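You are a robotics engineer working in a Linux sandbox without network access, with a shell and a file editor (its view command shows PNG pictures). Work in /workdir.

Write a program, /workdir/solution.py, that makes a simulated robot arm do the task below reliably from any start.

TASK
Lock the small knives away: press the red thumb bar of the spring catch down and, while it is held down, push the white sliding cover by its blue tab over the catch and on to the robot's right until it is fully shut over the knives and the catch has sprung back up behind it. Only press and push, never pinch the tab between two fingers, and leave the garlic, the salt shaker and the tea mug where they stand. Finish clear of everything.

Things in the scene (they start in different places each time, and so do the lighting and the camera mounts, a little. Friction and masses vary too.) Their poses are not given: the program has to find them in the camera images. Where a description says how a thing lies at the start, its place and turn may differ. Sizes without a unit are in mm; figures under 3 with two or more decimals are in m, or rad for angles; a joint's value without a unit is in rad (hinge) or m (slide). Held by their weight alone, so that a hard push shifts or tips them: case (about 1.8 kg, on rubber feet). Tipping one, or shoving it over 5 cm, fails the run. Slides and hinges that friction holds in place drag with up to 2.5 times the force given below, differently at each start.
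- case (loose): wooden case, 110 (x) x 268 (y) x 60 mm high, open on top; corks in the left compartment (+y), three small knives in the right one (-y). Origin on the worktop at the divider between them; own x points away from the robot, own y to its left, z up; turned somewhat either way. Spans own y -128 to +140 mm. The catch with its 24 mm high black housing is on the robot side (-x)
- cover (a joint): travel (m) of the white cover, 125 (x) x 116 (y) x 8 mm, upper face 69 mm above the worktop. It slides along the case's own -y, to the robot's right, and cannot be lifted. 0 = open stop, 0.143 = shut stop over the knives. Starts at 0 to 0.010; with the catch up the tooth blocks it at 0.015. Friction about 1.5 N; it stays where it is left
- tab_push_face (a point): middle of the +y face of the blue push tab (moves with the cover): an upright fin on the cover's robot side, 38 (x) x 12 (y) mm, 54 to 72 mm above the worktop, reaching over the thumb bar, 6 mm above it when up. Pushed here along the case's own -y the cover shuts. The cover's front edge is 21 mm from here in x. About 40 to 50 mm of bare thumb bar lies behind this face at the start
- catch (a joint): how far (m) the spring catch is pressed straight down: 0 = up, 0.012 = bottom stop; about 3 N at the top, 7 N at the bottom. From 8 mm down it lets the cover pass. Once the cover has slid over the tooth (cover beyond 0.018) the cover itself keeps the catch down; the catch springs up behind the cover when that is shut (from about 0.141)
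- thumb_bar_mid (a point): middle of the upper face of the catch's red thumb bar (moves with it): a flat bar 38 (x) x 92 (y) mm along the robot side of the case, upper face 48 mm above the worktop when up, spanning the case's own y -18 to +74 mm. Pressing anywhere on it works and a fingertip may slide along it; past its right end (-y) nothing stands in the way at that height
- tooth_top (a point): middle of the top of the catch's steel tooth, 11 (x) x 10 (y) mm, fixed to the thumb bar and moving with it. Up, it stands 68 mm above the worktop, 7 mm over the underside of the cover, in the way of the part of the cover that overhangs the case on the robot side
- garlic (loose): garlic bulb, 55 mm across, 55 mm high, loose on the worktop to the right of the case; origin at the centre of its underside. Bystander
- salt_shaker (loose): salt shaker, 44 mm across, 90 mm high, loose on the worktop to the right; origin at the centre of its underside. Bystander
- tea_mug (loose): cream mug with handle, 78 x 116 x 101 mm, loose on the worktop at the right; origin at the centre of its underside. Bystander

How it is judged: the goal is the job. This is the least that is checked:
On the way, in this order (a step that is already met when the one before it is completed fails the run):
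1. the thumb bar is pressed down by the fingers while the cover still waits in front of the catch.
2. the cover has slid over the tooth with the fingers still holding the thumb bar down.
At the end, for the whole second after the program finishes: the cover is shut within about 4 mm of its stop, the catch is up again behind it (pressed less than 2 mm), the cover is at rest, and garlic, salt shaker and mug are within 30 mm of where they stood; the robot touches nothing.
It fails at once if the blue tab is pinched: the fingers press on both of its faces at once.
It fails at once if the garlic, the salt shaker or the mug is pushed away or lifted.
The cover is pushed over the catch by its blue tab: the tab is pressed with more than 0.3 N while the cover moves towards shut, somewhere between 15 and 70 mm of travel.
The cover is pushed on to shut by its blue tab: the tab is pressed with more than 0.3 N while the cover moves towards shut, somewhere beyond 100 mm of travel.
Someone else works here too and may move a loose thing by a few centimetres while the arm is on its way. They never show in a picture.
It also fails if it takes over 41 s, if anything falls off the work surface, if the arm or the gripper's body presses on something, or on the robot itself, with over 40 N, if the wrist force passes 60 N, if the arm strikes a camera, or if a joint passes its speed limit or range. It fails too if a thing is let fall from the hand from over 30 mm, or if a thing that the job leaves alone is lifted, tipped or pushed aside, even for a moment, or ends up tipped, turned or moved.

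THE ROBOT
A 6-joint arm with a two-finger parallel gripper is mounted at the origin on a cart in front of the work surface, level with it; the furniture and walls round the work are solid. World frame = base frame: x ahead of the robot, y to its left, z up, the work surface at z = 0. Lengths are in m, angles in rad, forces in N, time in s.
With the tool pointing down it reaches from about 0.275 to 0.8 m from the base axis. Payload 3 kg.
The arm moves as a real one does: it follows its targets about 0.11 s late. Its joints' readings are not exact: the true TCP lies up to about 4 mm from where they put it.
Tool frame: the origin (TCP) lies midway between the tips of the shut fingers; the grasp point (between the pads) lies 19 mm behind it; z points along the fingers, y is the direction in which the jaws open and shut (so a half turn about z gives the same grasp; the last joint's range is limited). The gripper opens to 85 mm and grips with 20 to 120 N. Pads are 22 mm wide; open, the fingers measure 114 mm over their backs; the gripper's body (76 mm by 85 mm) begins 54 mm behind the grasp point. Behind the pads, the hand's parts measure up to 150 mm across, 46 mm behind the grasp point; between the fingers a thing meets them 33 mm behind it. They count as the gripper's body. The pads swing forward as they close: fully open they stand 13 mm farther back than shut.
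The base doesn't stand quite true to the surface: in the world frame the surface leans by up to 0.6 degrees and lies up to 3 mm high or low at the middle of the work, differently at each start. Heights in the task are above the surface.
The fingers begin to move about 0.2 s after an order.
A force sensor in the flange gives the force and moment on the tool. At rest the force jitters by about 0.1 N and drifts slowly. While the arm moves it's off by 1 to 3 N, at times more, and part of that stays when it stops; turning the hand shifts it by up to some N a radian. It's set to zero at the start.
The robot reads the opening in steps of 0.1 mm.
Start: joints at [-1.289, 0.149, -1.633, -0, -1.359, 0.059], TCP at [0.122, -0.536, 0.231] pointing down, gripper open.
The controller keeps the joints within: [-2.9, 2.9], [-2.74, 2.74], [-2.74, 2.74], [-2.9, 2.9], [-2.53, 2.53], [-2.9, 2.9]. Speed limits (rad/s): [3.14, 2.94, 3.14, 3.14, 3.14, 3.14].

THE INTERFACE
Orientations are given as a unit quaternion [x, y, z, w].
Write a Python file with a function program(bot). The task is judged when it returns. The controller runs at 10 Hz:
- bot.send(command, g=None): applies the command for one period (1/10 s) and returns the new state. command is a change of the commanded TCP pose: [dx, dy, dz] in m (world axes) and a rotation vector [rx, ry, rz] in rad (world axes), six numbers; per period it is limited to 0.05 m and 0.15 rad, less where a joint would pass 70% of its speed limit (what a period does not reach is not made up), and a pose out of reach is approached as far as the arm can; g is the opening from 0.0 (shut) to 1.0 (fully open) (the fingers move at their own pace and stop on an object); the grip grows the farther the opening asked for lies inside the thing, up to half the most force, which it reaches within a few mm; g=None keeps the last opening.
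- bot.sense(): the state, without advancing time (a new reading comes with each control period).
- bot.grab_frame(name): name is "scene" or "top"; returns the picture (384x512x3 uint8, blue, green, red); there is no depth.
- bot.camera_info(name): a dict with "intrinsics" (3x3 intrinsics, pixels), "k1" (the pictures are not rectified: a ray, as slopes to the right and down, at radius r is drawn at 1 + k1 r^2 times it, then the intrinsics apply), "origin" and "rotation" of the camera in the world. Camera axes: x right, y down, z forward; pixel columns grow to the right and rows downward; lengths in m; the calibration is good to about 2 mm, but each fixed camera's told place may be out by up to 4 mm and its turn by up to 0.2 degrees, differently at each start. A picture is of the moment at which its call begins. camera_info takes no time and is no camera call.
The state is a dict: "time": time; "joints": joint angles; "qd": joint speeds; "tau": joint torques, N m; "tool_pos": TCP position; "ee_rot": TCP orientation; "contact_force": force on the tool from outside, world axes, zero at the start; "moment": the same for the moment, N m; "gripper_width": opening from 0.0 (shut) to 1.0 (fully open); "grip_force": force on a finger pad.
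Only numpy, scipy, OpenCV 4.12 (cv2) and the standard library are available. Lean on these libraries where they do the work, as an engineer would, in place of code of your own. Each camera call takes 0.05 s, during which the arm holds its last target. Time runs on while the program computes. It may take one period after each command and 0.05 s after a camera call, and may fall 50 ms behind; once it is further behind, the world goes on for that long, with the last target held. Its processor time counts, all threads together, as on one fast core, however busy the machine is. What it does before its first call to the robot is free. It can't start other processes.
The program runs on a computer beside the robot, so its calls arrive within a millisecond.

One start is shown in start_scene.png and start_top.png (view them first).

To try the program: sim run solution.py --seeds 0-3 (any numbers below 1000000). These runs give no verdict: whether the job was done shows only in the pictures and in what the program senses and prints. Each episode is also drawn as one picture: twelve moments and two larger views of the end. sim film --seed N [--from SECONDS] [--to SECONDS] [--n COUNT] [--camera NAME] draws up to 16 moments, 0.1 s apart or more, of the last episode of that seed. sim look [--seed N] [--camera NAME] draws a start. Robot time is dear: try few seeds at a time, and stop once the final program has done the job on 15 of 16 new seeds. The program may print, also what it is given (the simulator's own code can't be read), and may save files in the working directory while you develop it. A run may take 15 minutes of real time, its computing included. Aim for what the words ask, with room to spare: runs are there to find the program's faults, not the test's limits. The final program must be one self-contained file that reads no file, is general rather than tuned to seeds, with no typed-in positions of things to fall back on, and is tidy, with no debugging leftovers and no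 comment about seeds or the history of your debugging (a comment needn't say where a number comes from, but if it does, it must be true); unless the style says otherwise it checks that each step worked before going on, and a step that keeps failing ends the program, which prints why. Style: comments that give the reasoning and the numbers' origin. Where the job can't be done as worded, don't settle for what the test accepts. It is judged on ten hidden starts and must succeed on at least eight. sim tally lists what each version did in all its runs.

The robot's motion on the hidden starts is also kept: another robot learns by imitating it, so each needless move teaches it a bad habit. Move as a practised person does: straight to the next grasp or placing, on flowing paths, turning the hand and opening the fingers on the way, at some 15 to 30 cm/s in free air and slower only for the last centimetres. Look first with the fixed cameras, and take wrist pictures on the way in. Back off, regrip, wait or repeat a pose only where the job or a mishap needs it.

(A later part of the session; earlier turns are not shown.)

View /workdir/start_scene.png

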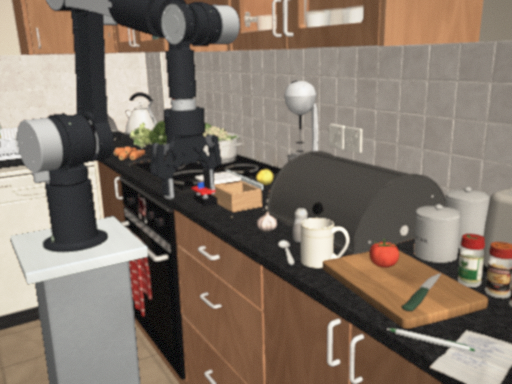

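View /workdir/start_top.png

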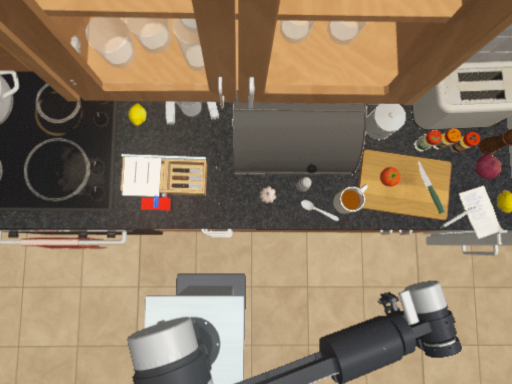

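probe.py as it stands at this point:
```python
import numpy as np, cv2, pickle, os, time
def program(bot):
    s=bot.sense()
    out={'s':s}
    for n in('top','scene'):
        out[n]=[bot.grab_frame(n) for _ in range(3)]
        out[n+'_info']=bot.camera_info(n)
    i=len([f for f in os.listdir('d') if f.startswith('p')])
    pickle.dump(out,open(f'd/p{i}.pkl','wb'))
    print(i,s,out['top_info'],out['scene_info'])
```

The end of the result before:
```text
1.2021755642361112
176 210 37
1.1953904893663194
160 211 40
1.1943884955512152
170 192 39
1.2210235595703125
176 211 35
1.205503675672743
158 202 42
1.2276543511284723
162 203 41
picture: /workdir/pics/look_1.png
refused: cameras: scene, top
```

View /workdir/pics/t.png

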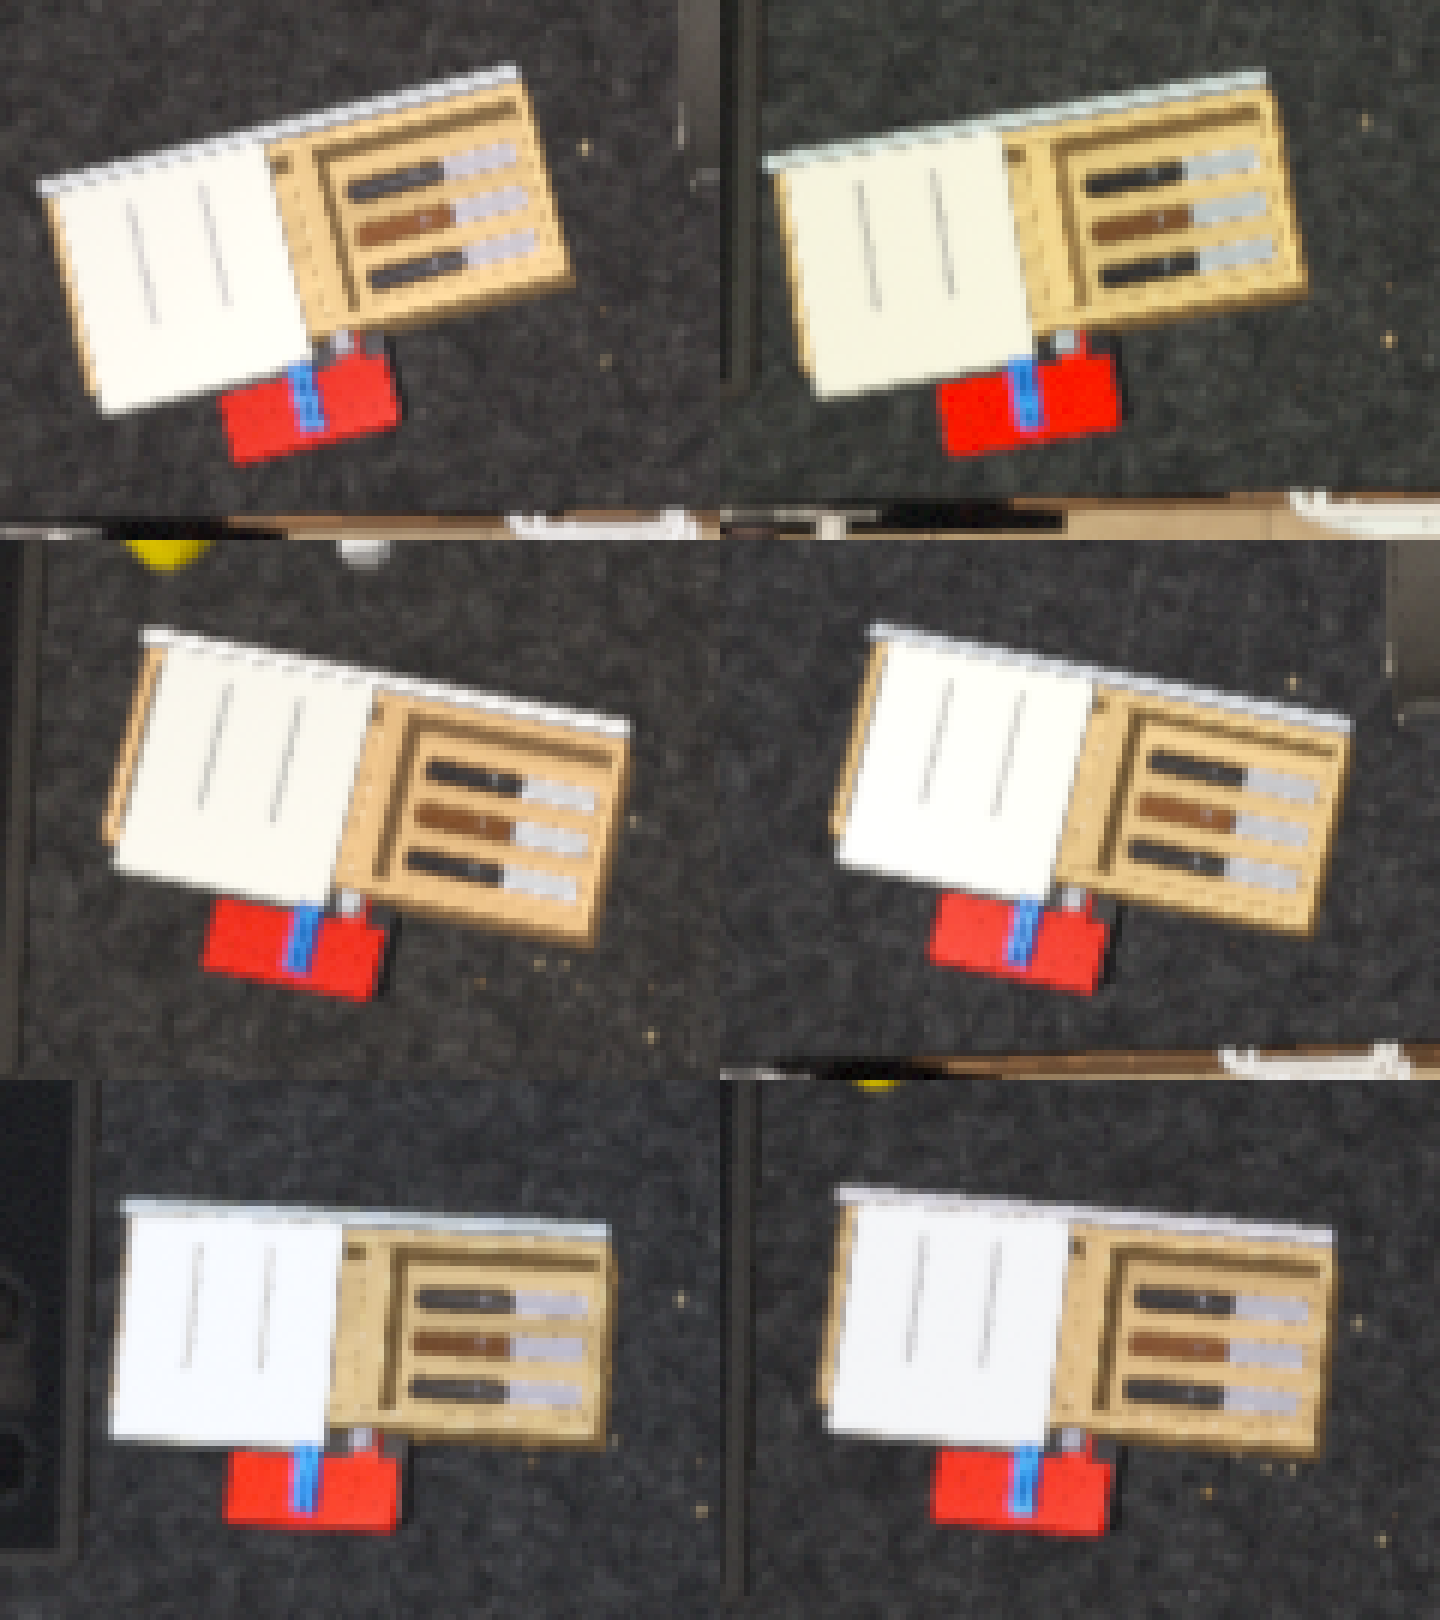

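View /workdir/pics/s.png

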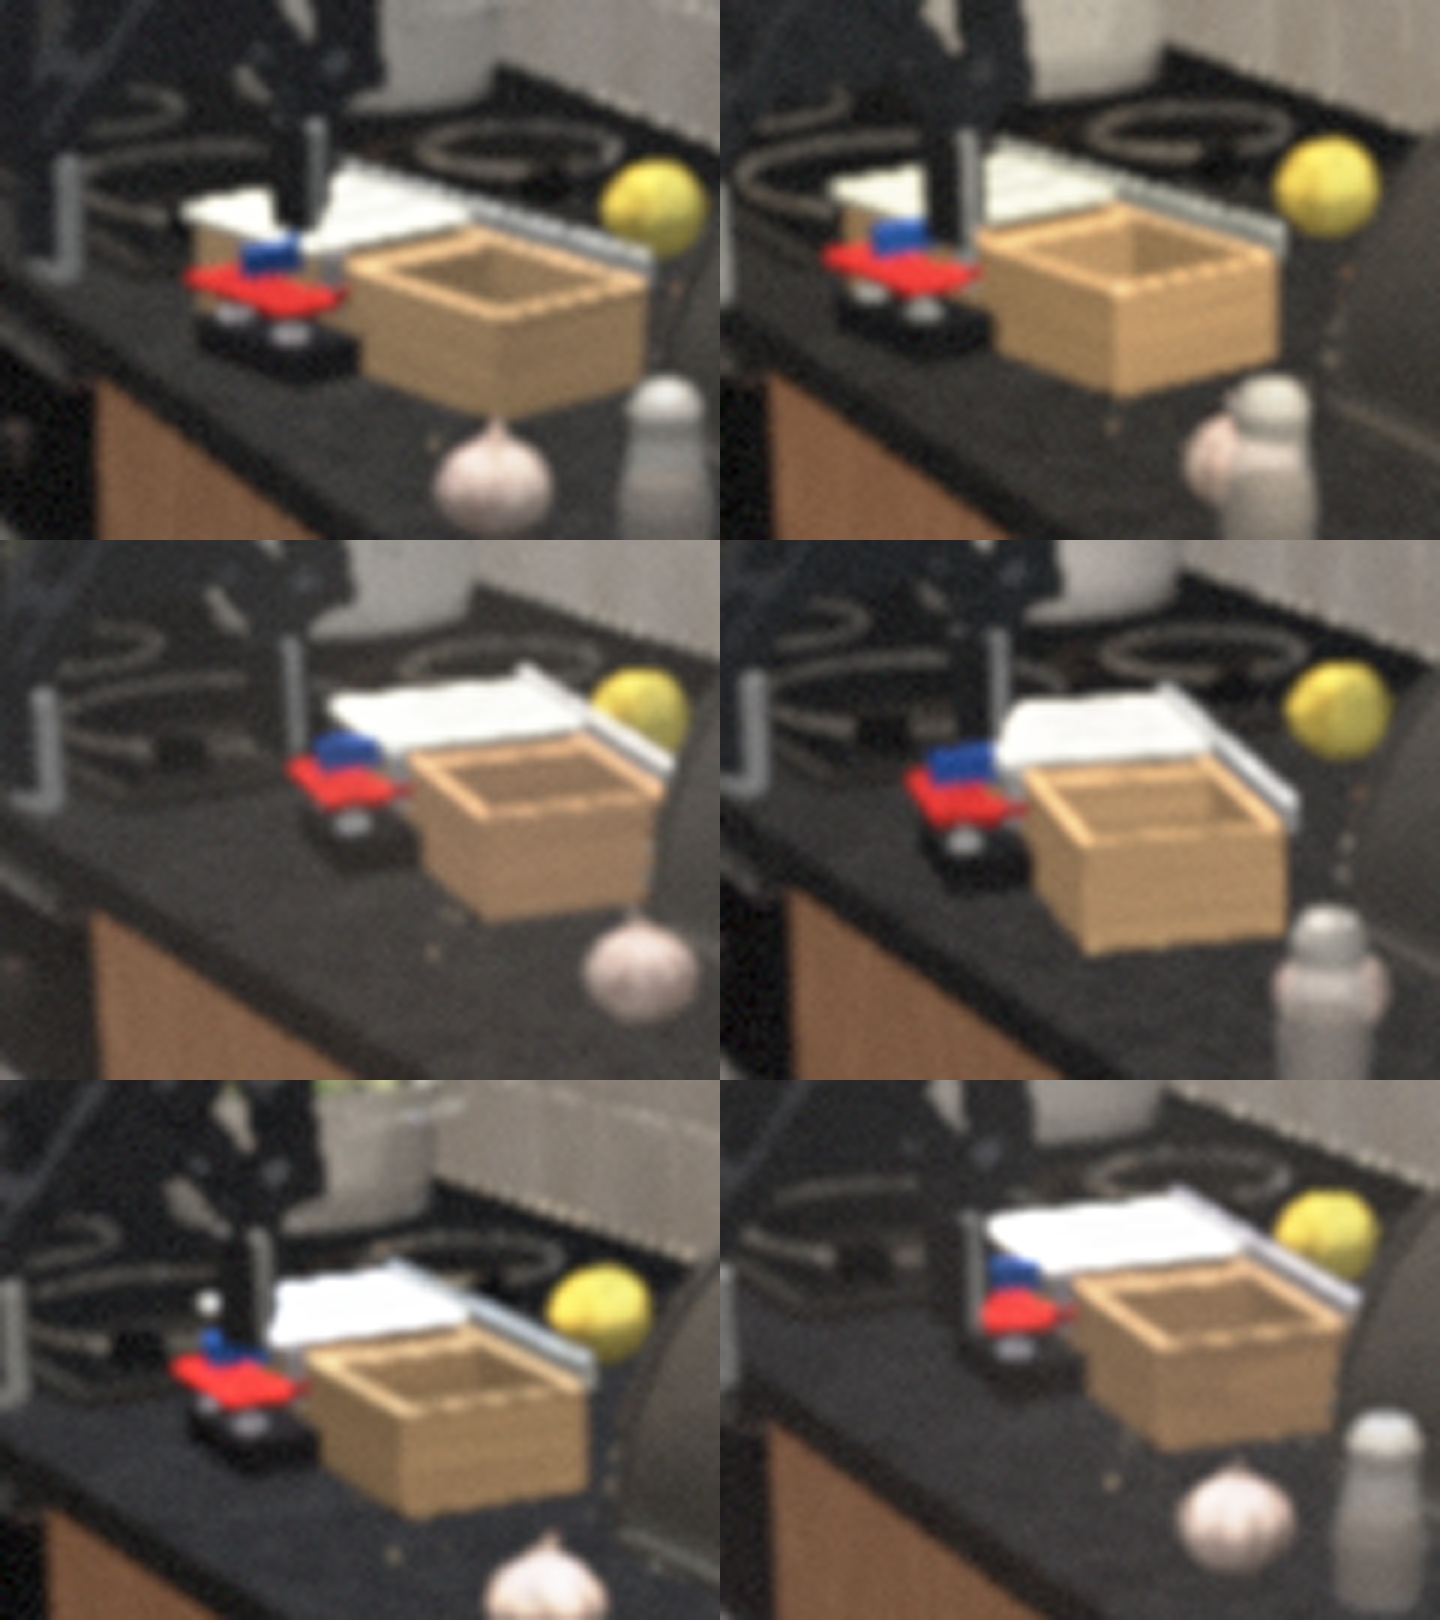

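```bash
cd /workdir; cat > g.py <<'E'
import pickle,cv2,numpy as np
from scipy.spatial.transform import Rotation as R
def proj(info,P):
    c=R.from_quat(info['rotation']).inv().apply(np.atleast_2d(P)-info['origin']);u=c[:,:2]/c[:,2:]
    u=u*(1+info['k1']*(u**2).sum(1,keepdims=True));K=info['intrinsics'];return u*K[0,0]+K[:2,2]
def back(info,px,z):
    K=info['intrinsics'];d=(np.atleast_2d(px)-K[:2,2])/K[0,0];u=d/(1+info['k1']*(d**2).sum(1,keepdims=True))
    r=R.from_quat(info['rotation']).apply(np.c_[u,np.ones(len(u))]);o=info['origin'];return o+r*((z-o[2])/r[:,2:])
if __name__=='__main__':
  out=[]
  for i in range(6):
    d=pickle.load(open(f'd/p{i}.pkl','rb'));info=d['top_info']
    im=np.mean(d['top'],0).astype(np.float32);b,g,r=cv2.split(im)
    bl=b-r>60;ys,xs=np.nonzero(bl);c=np.array([np.median(xs),np.median(ys)])
    m=((r-g>80)|bl).astype(np.uint8);n,l=cv2.connectedComponents(cv2.dilate(m,np.ones((3,3))));m=(l==l[int(c[1]),int(c[0])])&(m>0)
    ys,xs=np.nonzero(m);C=back(info,np.c_[xs,ys],.048).mean(0)
    m=(im.max(2)>130).astype(np.uint8);n,l=cv2.connectedComponents(cv2.morphologyEx(m,cv2.MORPH_CLOSE,np.ones((3,3))));m=l==l[int(c[1]),int(c[0])]
    ys,xs=np.nonzero(m);P=back(info,np.c_[xs,ys],.065)[:,:2];rect=cv2.minAreaRect((P*1000).astype(np.float32));yaw=np.radians((rect[2]+45)%90-45)
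    print(C,np.degrees(yaw))
    X,Y=np.meshgrid(np.arange(170,-40,-.25)/1e3,np.arange(130,-180,-.25)/1e3,indexing='ij')
    W=np.c_[C[0]+np.cos(yaw)*X.ravel()-np.sin(yaw)*Y.ravel(),C[1]+np.sin(yaw)*X.ravel()+np.cos(yaw)*Y.ravel(),np.full(X.size,.069)]
    q=proj(info,W).astype(np.float32).reshape(*X.shape,2)
    out.append(cv2.remap(im,q[...,0],q[...,1],cv2.INTER_CUBIC))
  o=np.clip(np.mean(out,0),0,255).astype(np.uint8)
  for x in range(-40,171,20): cv2.line(o,(0,(170-x)*4),(2000,(170-x)*4),(0,160,0),1);cv2.putText(o,str(x),(0,(170-x)*4),0,.5,(0,255,255))
  for y in range(-180,131,20): cv2.line(o,((130-y)*4,0),((130-y)*4,2000),(0,160,0),1);cv2.putText(o,str(y),((130-y)*4,15),0,.5,(0,255,255))
  cv2.imwrite('pics/g.png',o)
E
python3 g.py
```

View /workdir/pics/g.png

```text
[0.42382709 0.07966866 0.048     ] 13.375447273254395
[0.41450939 0.11932615 0.048     ] 9.21953010559082
[0.49909619 0.11744371 0.048     ] -11.34979248046875
[0.43052657 0.08697907 0.048     ] -13.422126770019533
[0.46290188 0.13655537 0.048     ] -4.1622314453125
[0.47857999 0.11800967 0.048     ] -6.826576232910156
```

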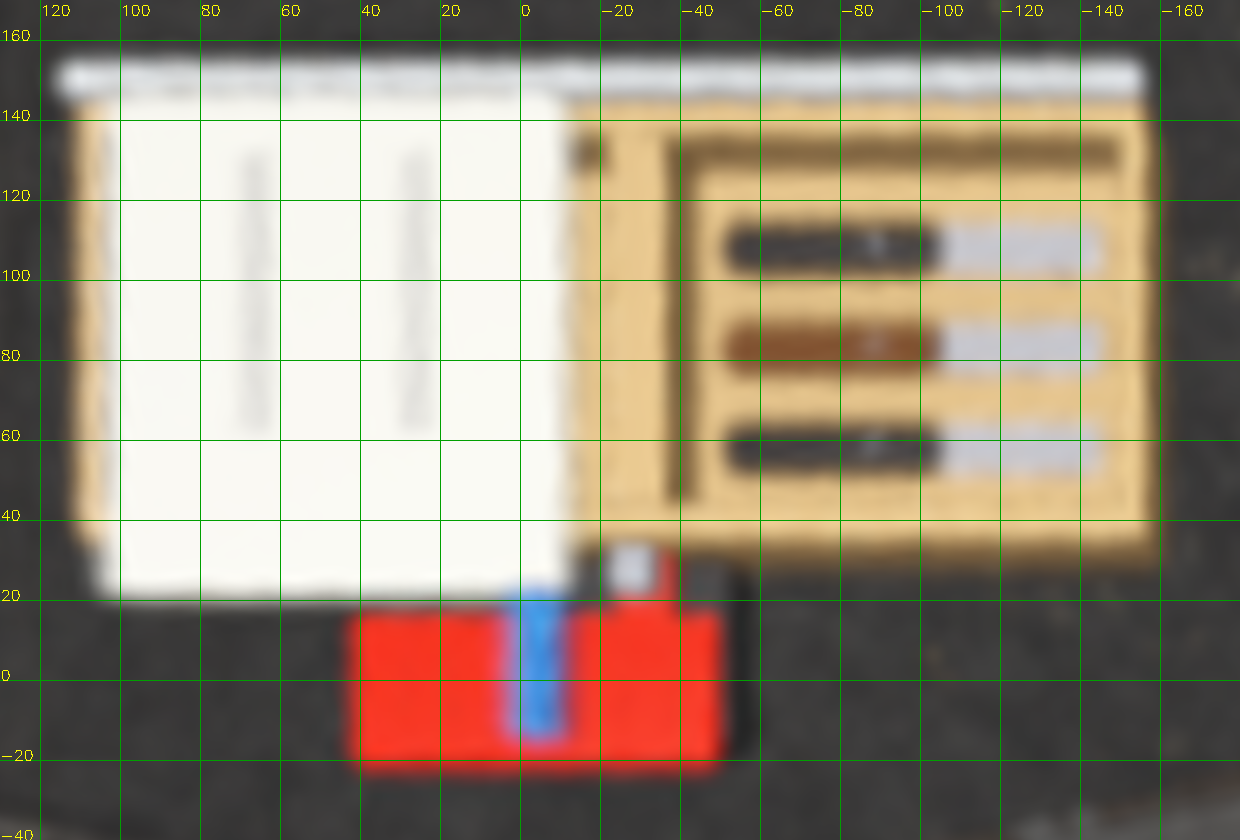

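```bash
cd /workdir; cat > e1.py <<'E'
import numpy as np, cv2, pickle, os
from scipy.spatial.transform import Rotation as R
def back(info,px,z):
    K=info['intrinsics'];d=(np.atleast_2d(px)-K[:2,2])/K[0,0];u=d/(1+info['k1']*(d**2).sum(1,keepdims=True))
    r=R.from_quat(info['rotation']).apply(np.c_[u,np.ones(len(u))]);o=info['origin'];return o+r*((z-o[2])/r[:,2:])
def program(bot):
    info=bot.camera_info('top');log=[];fr=[]
    def snap():
        s=bot.sense();fr.append((s,bot.grab_frame('top'),bot.grab_frame('scene')))
    snap()
    im=fr[0][1].astype(np.float32);b,g,r=cv2.split(im)
    bl=b-r>60;ys,xs=np.nonzero(bl);c=np.array([np.median(xs),np.median(ys)])
    m=((r-g>80)|bl).astype(np.uint8);n,l=cv2.connectedComponents(cv2.dilate(m,np.ones((3,3))));m=(l==l[int(c[1]),int(c[0])])&(m>0)
    ys,xs=np.nonzero(m);C=back(info,np.c_[xs,ys],.048).mean(0)
    m=(im.max(2)>130).astype(np.uint8);n,l=cv2.connectedComponents(cv2.morphologyEx(m,cv2.MORPH_CLOSE,np.ones((3,3))));m=l==l[int(c[1]),int(c[0])]
    ys,xs=np.nonzero(m);P=back(info,np.c_[xs,ys],.065)[:,:2];rect=cv2.minAreaRect((P*1000).astype(np.float32));yaw=np.radians((rect[2]+45)%90-45)
    ex=np.array([np.cos(yaw),np.sin(yaw),0]);ey=np.array([-ex[1],ex[0],0])
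    s=bot.sense();cur=s['tool_pos'].copy();Rg=R.from_matrix(np.c_[ex,-ey,[0,0,-1]]);rv=(Rg*R.from_quat(s['ee_rot']).inv()).as_rotvec()
    def go(p,rv=np.zeros(3)):
        nonlocal cur
        s=bot.send(np.r_[p-cur,rv],0.);cur=p.copy();log.append((cur,s));return s
    goal=C-.006*ex+.033*ey;goal[2]=.09;p0=cur.copy();N=34;up=0
    for k in range(1,N+1):
        t=k/N;u=t*t*(3-2*t);p=p0+(goal-p0)*u;p[2]+=.05*np.sin(np.pi*u);go(p,rv*(u-up));up=u
        if k%3==0:snap()
    for k in range(4):go(goal)
    snap()
    s=bot.sense();f0=s['contact_force'].copy()
    for k in range(4):go(cur-[0,0,.007])
    while cur[2]>.028:
        s=go(cur-[0,0,.0015])
        if s['contact_force'][2]-f0[2]>10:break
    for k in range(3):go(cur)
    snap()
    go(cur+[0,0,.002])
    for k in range(3):go(cur)
    for k in range(70):
        s=go(cur-ey*.003)
        if k%10==0:snap()
        if (s['contact_force']-f0)@ey>16:break
    for k in range(3):go(cur)
    for k in range(3):go(cur+ey*.003)
    for k in range(8):go(cur+[0,0,.012])
    snap()
    pickle.dump(dict(log=log,fr=fr,top=info,scene=bot.camera_info('scene'),C=C,yaw=yaw),open('d/e_%d.pkl'%(C[0]*1e4),'wb'));print(C,yaw)
E
sim run e1.py --seeds 0-3; ls d pics
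```

```text
seed 0: ran (11.4 s)
  peaks (forces smoothed over 0.04 s; joint_speed as a share of its limit): {'wrist_N': 45.16, 'joint_speed': 0.3}
  printed:
    [0.49909619 0.11744371 0.048     ] -0.19381181464662556
seed 1: ran (11.5 s)
  peaks (forces smoothed over 0.04 s; joint_speed as a share of its limit): {'wrist_N': 43.91, 'joint_speed': 0.32}
  printed:
    [0.41446938 0.11933943 0.048     ] 0.16283673781072527
seed 2: ran (11.6 s)
  peaks (forces smoothed over 0.04 s; joint_speed as a share of its limit): {'wrist_N': 41.7, 'joint_speed': 0.3}; upsets: ['case was moved 19 mm at 3.5 s']
  printed:
    [0.43052657 0.08697907 0.048     ] -0.23426030475691256
seed 3: stopped at 5.66 s: the force at the wrist passed 60 N (5.66 s)
  peaks (forces smoothed over 0.04 s; joint_speed as a share of its limit): {'wrist_N': 61.33, 'joint_speed': 0.29}; upsets: ['case was moved 25 mm at 3.1 s']
seed 0 drawn, picture: /workdir/pics/film_10_0.png
seed 1 drawn, picture: /workdir/pics/film_10_1.png
seed 2 drawn, picture: /workdir/pics/film_10_2.png
seed 3 drawn, picture: /workdir/pics/film_10_3.png
4 run
d:
e_4144.pkl
e_4305.pkl
e_4990.pkl
p0.pkl
p1.pkl
p2.pkl
p3.pkl
p4.pkl
p5.pkl

pics:
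film_10_0.png
film_10_1.png
film_10_2.png
film_10_3.png
g.png
look_1.png
s.png
t.png
```

```bash
cd /workdir; cat > a.py <<'E'
import pickle,cv2,numpy as np,sys
from g import *
np.set_printoptions(precision=1,suppress=True,linewidth=200)
d=pickle.load(open(sys.argv[1],'rb'));yaw=d['yaw'];M=R.from_euler('z',-yaw)
O=d['C']*[1,1,0]
for c,s in d['log'][28:]: print('%.2f'%s['time'],M.apply(c-O)*1e3,M.apply(s['tool_pos']-O)*1e3,M.apply(s['contact_force']),'%.2f'%s['gripper_width'])
t=[];u=[]
a=proj(d['top'],d['C'])[0].astype(int);b=proj(d['scene'],d['C'])[0].astype(int)
for s,T,S in d['fr']:
    x=np.vstack([cv2.resize(T[a[1]-65:a[1]+25,a[0]-50:a[0]+70],None,fx=3,fy=3,interpolation=cv2.INTER_CUBIC),cv2.resize(S[b[1]-50:b[1]+30,b[0]-40:b[0]+80],None,fx=3,fy=3,interpolation=cv2.INTER_CUBIC)])
    cv2.putText(x,'%.1f'%s['time'],(0,15),0,.5,(0,255,255));t.append(x)
t=t[5:20]
while len(t)%5:t.append(t[0]*0)
cv2.imwrite('pics/a.png',np.vstack([np.hstack(t[i:i+5]) for i in range(0,len(t),5)]))
E
python3 a.py d/e_4144.pkl; cp pics/a.png pics/a1.png; python3 a.py d/e_4305.pkl
```

View /workdir/pics/a1.png

View /workdir/pics/a.png

View /workdir/pics/film_10_0.png

```text
3.90 [-28.8  -4.  107.4] [-39.8 -21.  116.5] [ 1.5  6.8 -0.2] 0.00
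4.00 [-20.9   8.8 101.4] [-30.4  -6.2 109.4] [ 2.4  7.5 -1.2] 0.00
4.20 [-14.6  19.1  96.5] [-21.5   9.7 101.1] [1.8 5.5 0.2] 0.00
4.30 [-9.9 26.7 93. ] [-15.3  17.8  98.3] [3.5 7.1 0.1] 0.00
4.40 [-7.  31.4 90.8] [-10.1  25.7  94.3] [2.6 7.6 1.1] 0.00
4.60 [-6. 33. 90.] [-7.4 31.6 90.6] [2.9 6.8 0. ] 0.00
4.70 [-6. 33. 90.] [-6.4 32.6 90.7] [ 2.4  6.8 -0.2] 0.00
4.80 [-6. 33. 90.] [-6.1 32.8 90.7] [2.7 7.6 0.2] 0.00
4.90 [-6. 33. 90.] [-6.1 32.8 90.7] [2.4 7.3 0.4] 0.00
5.00 [-6. 33. 90.] [-6.1 32.8 90.6] [2.3 7.1 0.3] 0.00
5.20 [-6. 33. 83.] [-5.5 33.  89.9] [2.2 7.5 0.8] 0.00
5.30 [-6. 33. 76.] [-2.7 33.7 86.1] [2.1 6.9 0.8] 0.00
5.40 [-6. 33. 69.] [-1.7 34.  79.7] [2.4 6.6 0.3] 0.00
5.50 [-6. 33. 62.] [-3.6 33.5 71.1] [2.3 6.7 0.2] 0.00
5.60 [-6.  33.  60.5] [-5.1 33.1 63.8] [ 2.1  8.2 -0.7] 0.00
5.70 [-6. 33. 59.] [-5.8 32.9 60.9] [ 2.2  7.3 -0.1] 0.00
5.80 [-6.  33.  57.5] [-5.6 33.  59.8] [2.6 7.1 0.5] 0.00
5.90 [-6. 33. 56.] [-5.5 33.  58.4] [2.1 7.7 0.3] 0.00
6.00 [-6.  33.  54.5] [-5.7 32.9 56.8] [1.2 7.  0.6] 0.00
6.10 [-6. 33. 53.] [-5.9 32.9 55.1] [2.4 7.7 0.6] 0.00
6.20 [-6.  33.  51.5] [-5.9 32.8 53.6] [2.  8.  0.4] 0.00
6.30 [-6. 33. 50.] [-6.  32.8 52. ] [ 2.2  7.6 -0.2] 0.00
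6.40 [-6.  33.  48.5] [-6.  32.8 50.5] [2.  7.9 0.6] 0.00
6.50 [-6. 33. 47.] [-6.  32.8 49. ] [2.8 7.  0. ] 0.00
6.60 [-6.  33.  45.5] [-6.  32.8 47.5] [ 3.1  7.7 -0.1] 0.00
6.70 [-6. 33. 44.] [-6.  32.8 46.1] [1.3 7.3 3.4] 0.00
6.80 [-6.  33.  42.5] [-6.  32.8 44.7] [1.4 8.3 2.8] 0.00
6.90 [-6. 33. 41.] [-6.1 32.8 43.1] [1.3 8.2 3.6] 0.00
7.00 [-6.  33.  39.5] [-6.1 32.8 41.6] [1.4 8.3 4.7] 0.00
7.10 [-6. 33. 38.] [-6.1 32.7 40.1] [-0.3 10.8  5. ] -0.00
7.20 [-6.  33.  36.5] [-6.1 32.7 38.6] [-1.1 10.7  5.3] -0.00
7.30 [-6. 33. 35.] [-6.1 32.7 37.1] [-1.4 10.4  5.5] -0.00
7.40 [-6.  33.  33.5] [-6.1 32.7 35.6] [-1.3 10.6  6.6] -0.00
7.50 [-6. 33. 32.] [-6.2 32.7 34.3] [-5.9 14.3 20.3] -0.00
7.60 [-6. 33. 32.] [-6.3 33.  33.8] [-6.8 11.1 32.2] 0.00
7.70 [-6. 33. 32.] [-6.3 33.  33.8] [-6.9 10.2 32.7] 0.00
7.80 [-6. 33. 32.] [-6.3 33.  33.8] [-7.3 10.4 33.2] 0.00
8.00 [-6. 33. 34.] [-6.3 33.  33.8] [-7.1 10.5 33.1] 0.00
8.10 [-6. 33. 34.] [-6.3 33.  33.8] [-7.2 10.3 33. ] 0.00
8.20 [-6. 33. 34.] [-6.3 33.  33.8] [-7.  10.5 32.8] 0.00
8.30 [-6. 33. 34.] [-6.3 33.  33.8] [-7.1 10.3 33. ] 0.00
8.40 [-6. 30. 34.] [-6.3 33.  33.8] [-6.8 10.4 33. ] 0.00
8.60 [-6. 27. 34.] [-6.2 33.  33.8] [-7.5 11.4 32.7] 0.00
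8.70 [-6. 24. 34.] [-6.2 32.1 33.7] [-12.7  25.8  36.8] -0.00
8.80 [-6. 24. 34.] [-5.9 30.6 33.7] [-7.9 28.9 36.9] -0.00
8.90 [-6. 24. 34.] [-5.8 30.2 33.7] [-7.5 29.1 37.5] -0.00
9.00 [-6. 24. 34.] [-5.8 30.2 33.7] [-7.4 28.6 37.3] -0.00
9.10 [-6. 27. 34.] [-5.8 30.2 33.7] [-7.6 28.9 37.1] -0.00
9.20 [-6. 30. 34.] [-5.8 30.2 33.7] [-6.9 28.1 37.1] -0.00
9.30 [-6. 33. 34.] [-5.8 31.  33.7] [ 3.7  9.  30.5] 0.00
9.40 [-6. 33. 46.] [-5.6 31.3 34.1] [ 4.2  1.2 18.2] 0.00
9.50 [-6. 33. 58.] [-7.7 31.  39.6] [6.7 8.1 3.2] -0.00
9.60 [-6. 33. 70.] [-10.3  30.4  50.7] [2.5 8.4 0. ] 0.00
9.70 [-6. 33. 82.] [-9.3 30.6 65.3] [3.2 7.2 0.5] 0.00
9.80 [-6. 33. 94.] [-7.  31.3 80.2] [2.4 6.4 1.9] 0.00
9.90 [ -6.  33. 106.] [-6.2 31.5 93.7] [ 2.2  7.3 -0.5] 0.00
10.00 [ -6.  33. 118.] [ -6.   32.  106.2] [ 3.6  7.8 -0.6] 0.00
10.10 [ -6.  33. 130.] [ -6.   32.3 118.5] [ 3.9  7.2 -0.3] 0.00
3.90 [-14.8  -8.6 107.4] [-19.1 -27.7 116.5] [-1.   1.9  1.4] 0.00
4.00 [-11.7   5.8 101.4] [-15.4 -10.9 109.4] [ 0.4  3.3 -0.1] 0.00
4.20 [-9.3 17.4 96.5] [-12.5   6.7 101. ] [-1.7  0.9  0.9] 0.00
4.30 [-7.5 25.9 93. ] [-9.5 16.1 98.2] [0.4 1.9 0.1] 0.00
4.40 [-6.4 31.2 90.8] [-7.4 25.1 94.2] [-0.6  1.9 -0.1] 0.00
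4.60 [-6. 33. 90.] [-6.9 31.3 90.6] [-0.5  1.7  0.7] 0.00
4.70 [-6. 33. 90.] [-6.3 32.6 90.7] [-0.4  1.2  0.9] 0.00
4.80 [-6. 33. 90.] [-6.  32.9 90.7] [-0.2  1.7  0.3] 0.00
4.90 [-6. 33. 90.] [-6.1 32.9 90.6] [-0.4  1.7  0.1] 0.00
5.00 [-6. 33. 90.] [-6.1 32.9 90.6] [-0.2  1.8  0.1] 0.00
5.20 [-6. 33. 83.] [-5.6 33.2 89.9] [-0.6  1.7 -0. ] 0.00
5.30 [-6. 33. 76.] [-3.2 34.7 86.1] [-1.1  2.1 -0.4] 0.00
5.40 [-6. 33. 69.] [-2.2 35.4 79.7] [-1.1  2.8  0.7] 0.00
5.50 [-6. 33. 62.] [-3.7 34.  71.1] [-1.9  1.2  0.1] 0.00
5.60 [-6.  33.  60.5] [-4.9 33.1 63.8] [-0.9  2.6 -0. ] 0.00
5.70 [-6. 33. 59.] [-5.6 32.7 60.9] [-0.2  1.6  0.6] 0.00
5.80 [-6.  33.  57.5] [-5.4 32.9 59.8] [-0.3  1.5  0.8] 0.00
5.90 [-6. 33. 56.] [-5.4 32.9 58.5] [-0.6  1.5  0.8] 0.00
6.00 [-6.  33.  54.5] [-5.5 32.8 56.8] [-0.7  1.7  0.3] 0.00
6.10 [-6. 33. 53.] [-5.7 32.7 55.2] [-0.7  2.2  0.2] 0.00
6.20 [-6.  33.  51.5] [-5.7 32.7 53.6] [0.  2.3 0.1] 0.00
6.30 [-6. 33. 50.] [-5.7 32.6 52.1] [ 0.7  1.4 -0.1] 0.00
6.40 [-6.  33.  48.5] [-5.7 32.6 50.6] [-0.5  1.2  0. ] 0.00
6.50 [-6. 33. 47.] [-5.8 32.6 49. ] [-0.8  1.  -0.2] 0.00
6.60 [-6.  33.  45.5] [-5.8 32.6 47.6] [-2.   1.1  2.2] 0.00
6.70 [-6. 33. 44.] [-5.8 32.6 46.2] [-1.7  2.2  2.7] 0.00
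6.80 [-6.  33.  42.5] [-5.8 32.7 44.7] [-1.3  2.6  3.2] 0.00
6.90 [-6. 33. 41.] [-5.8 32.7 43.2] [-2.4  2.5  4.3] 0.00
7.00 [-6.  33.  39.5] [-5.8 32.7 41.6] [-2.4  2.7  4.8] 0.00
7.10 [-6. 33. 38.] [-5.8 32.7 40.1] [-3.4  2.6  5.3] -0.00
7.20 [-6.  33.  36.5] [-5.8 32.7 38.6] [-3.7  2.8  6. ] -0.00
7.30 [-6. 33. 35.] [-5.8 32.7 37.2] [-3.9  3.   6.5] -0.00
7.40 [-6.  33.  33.5] [-5.8 32.7 35.7] [-4.4  3.6  6.6] -0.00
7.50 [-6. 33. 32.] [-5.8 32.7 34.6] [-9.7  5.7 23.6] -0.00
7.60 [-6. 33. 32.] [-5.9 33.  34.1] [-10.2   2.   33.2] 0.00
7.70 [-6. 33. 32.] [-5.9 33.  34.1] [-10.3   1.7  33.8] 0.00
7.80 [-6. 33. 32.] [-5.8 33.  34.1] [-10.4   1.3  33.9] 0.00
8.00 [-6. 33. 34.] [-5.9 33.  34.1] [-10.2   1.3  33.8] 0.00
8.10 [-6. 33. 34.] [-5.9 33.  34.1] [-10.3   1.2  34.1] 0.00
8.20 [-6. 33. 34.] [-5.9 33.  34.1] [-10.3   1.5  34.1] 0.00
8.30 [-6. 33. 34.] [-5.9 33.  34.1] [-10.5   1.5  34. ] 0.00
8.40 [-6. 30. 34.] [-5.9 33.  34.1] [-10.4   1.4  33.8] 0.00
8.60 [-6. 27. 34.] [-6.1 32.8 33.8] [-5.2  3.6 37.3] -0.00
8.70 [-6. 24. 34.] [-6.1 32.2 34. ] [-8.7 15.  36. ] -0.00
8.80 [-6. 21. 34.] [-6.1 31.1 34.3] [-8.9 22.3 32.7] -0.00
8.90 [-6. 21. 34.] [-5.9 29.  34.3] [-6.6 22.1 31.1] -0.00
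9.00 [-6. 21. 34.] [-5.9 28.3 34.3] [-6.9 22.1 30.7] -0.00
9.10 [-6. 21. 34.] [-5.9 28.3 34.3] [-7.  22.2 30.8] -0.00
9.20 [-6. 24. 34.] [-5.9 28.3 34.3] [-7.2 22.2 30.9] -0.00
9.30 [-6. 27. 34.] [-5.9 28.3 34.3] [-7.  22.1 30.8] -0.00
9.40 [-6. 30. 34.] [-6.  28.8 34.3] [ 1.9 11.6 26.8] -0.00
9.50 [-6. 30. 46.] [-5.8 29.5 34.8] [ 6.  -2.3 15.5] 0.00
9.60 [-6. 30. 58.] [-8.  28.2 39.3] [4.3 3.4 3.5] 0.00
9.70 [-6. 30. 70.] [-9.7 27.1 50.4] [ 0.5  0.8 -0.5] 0.00
9.80 [-6. 30. 82.] [-9.3 27.4 64.9] [-0.3  0.6 -0.8] 0.00
9.90 [-6. 30. 94.] [-7.2 28.7 79.8] [-0.3  1.  -0.5] 0.00
10.00 [ -6.  30. 106.] [-6.4 29.3 93.4] [-1.6  1.8  1.2] 0.00
10.10 [ -6.  30. 118.] [ -6.1  29.4 106.1] [ 0.4  1.1 -0.9] 0.00
10.20 [ -6.  30. 130.] [ -5.9  29.5 118.4] [-0.9  0.6 -0.1] 0.00
```

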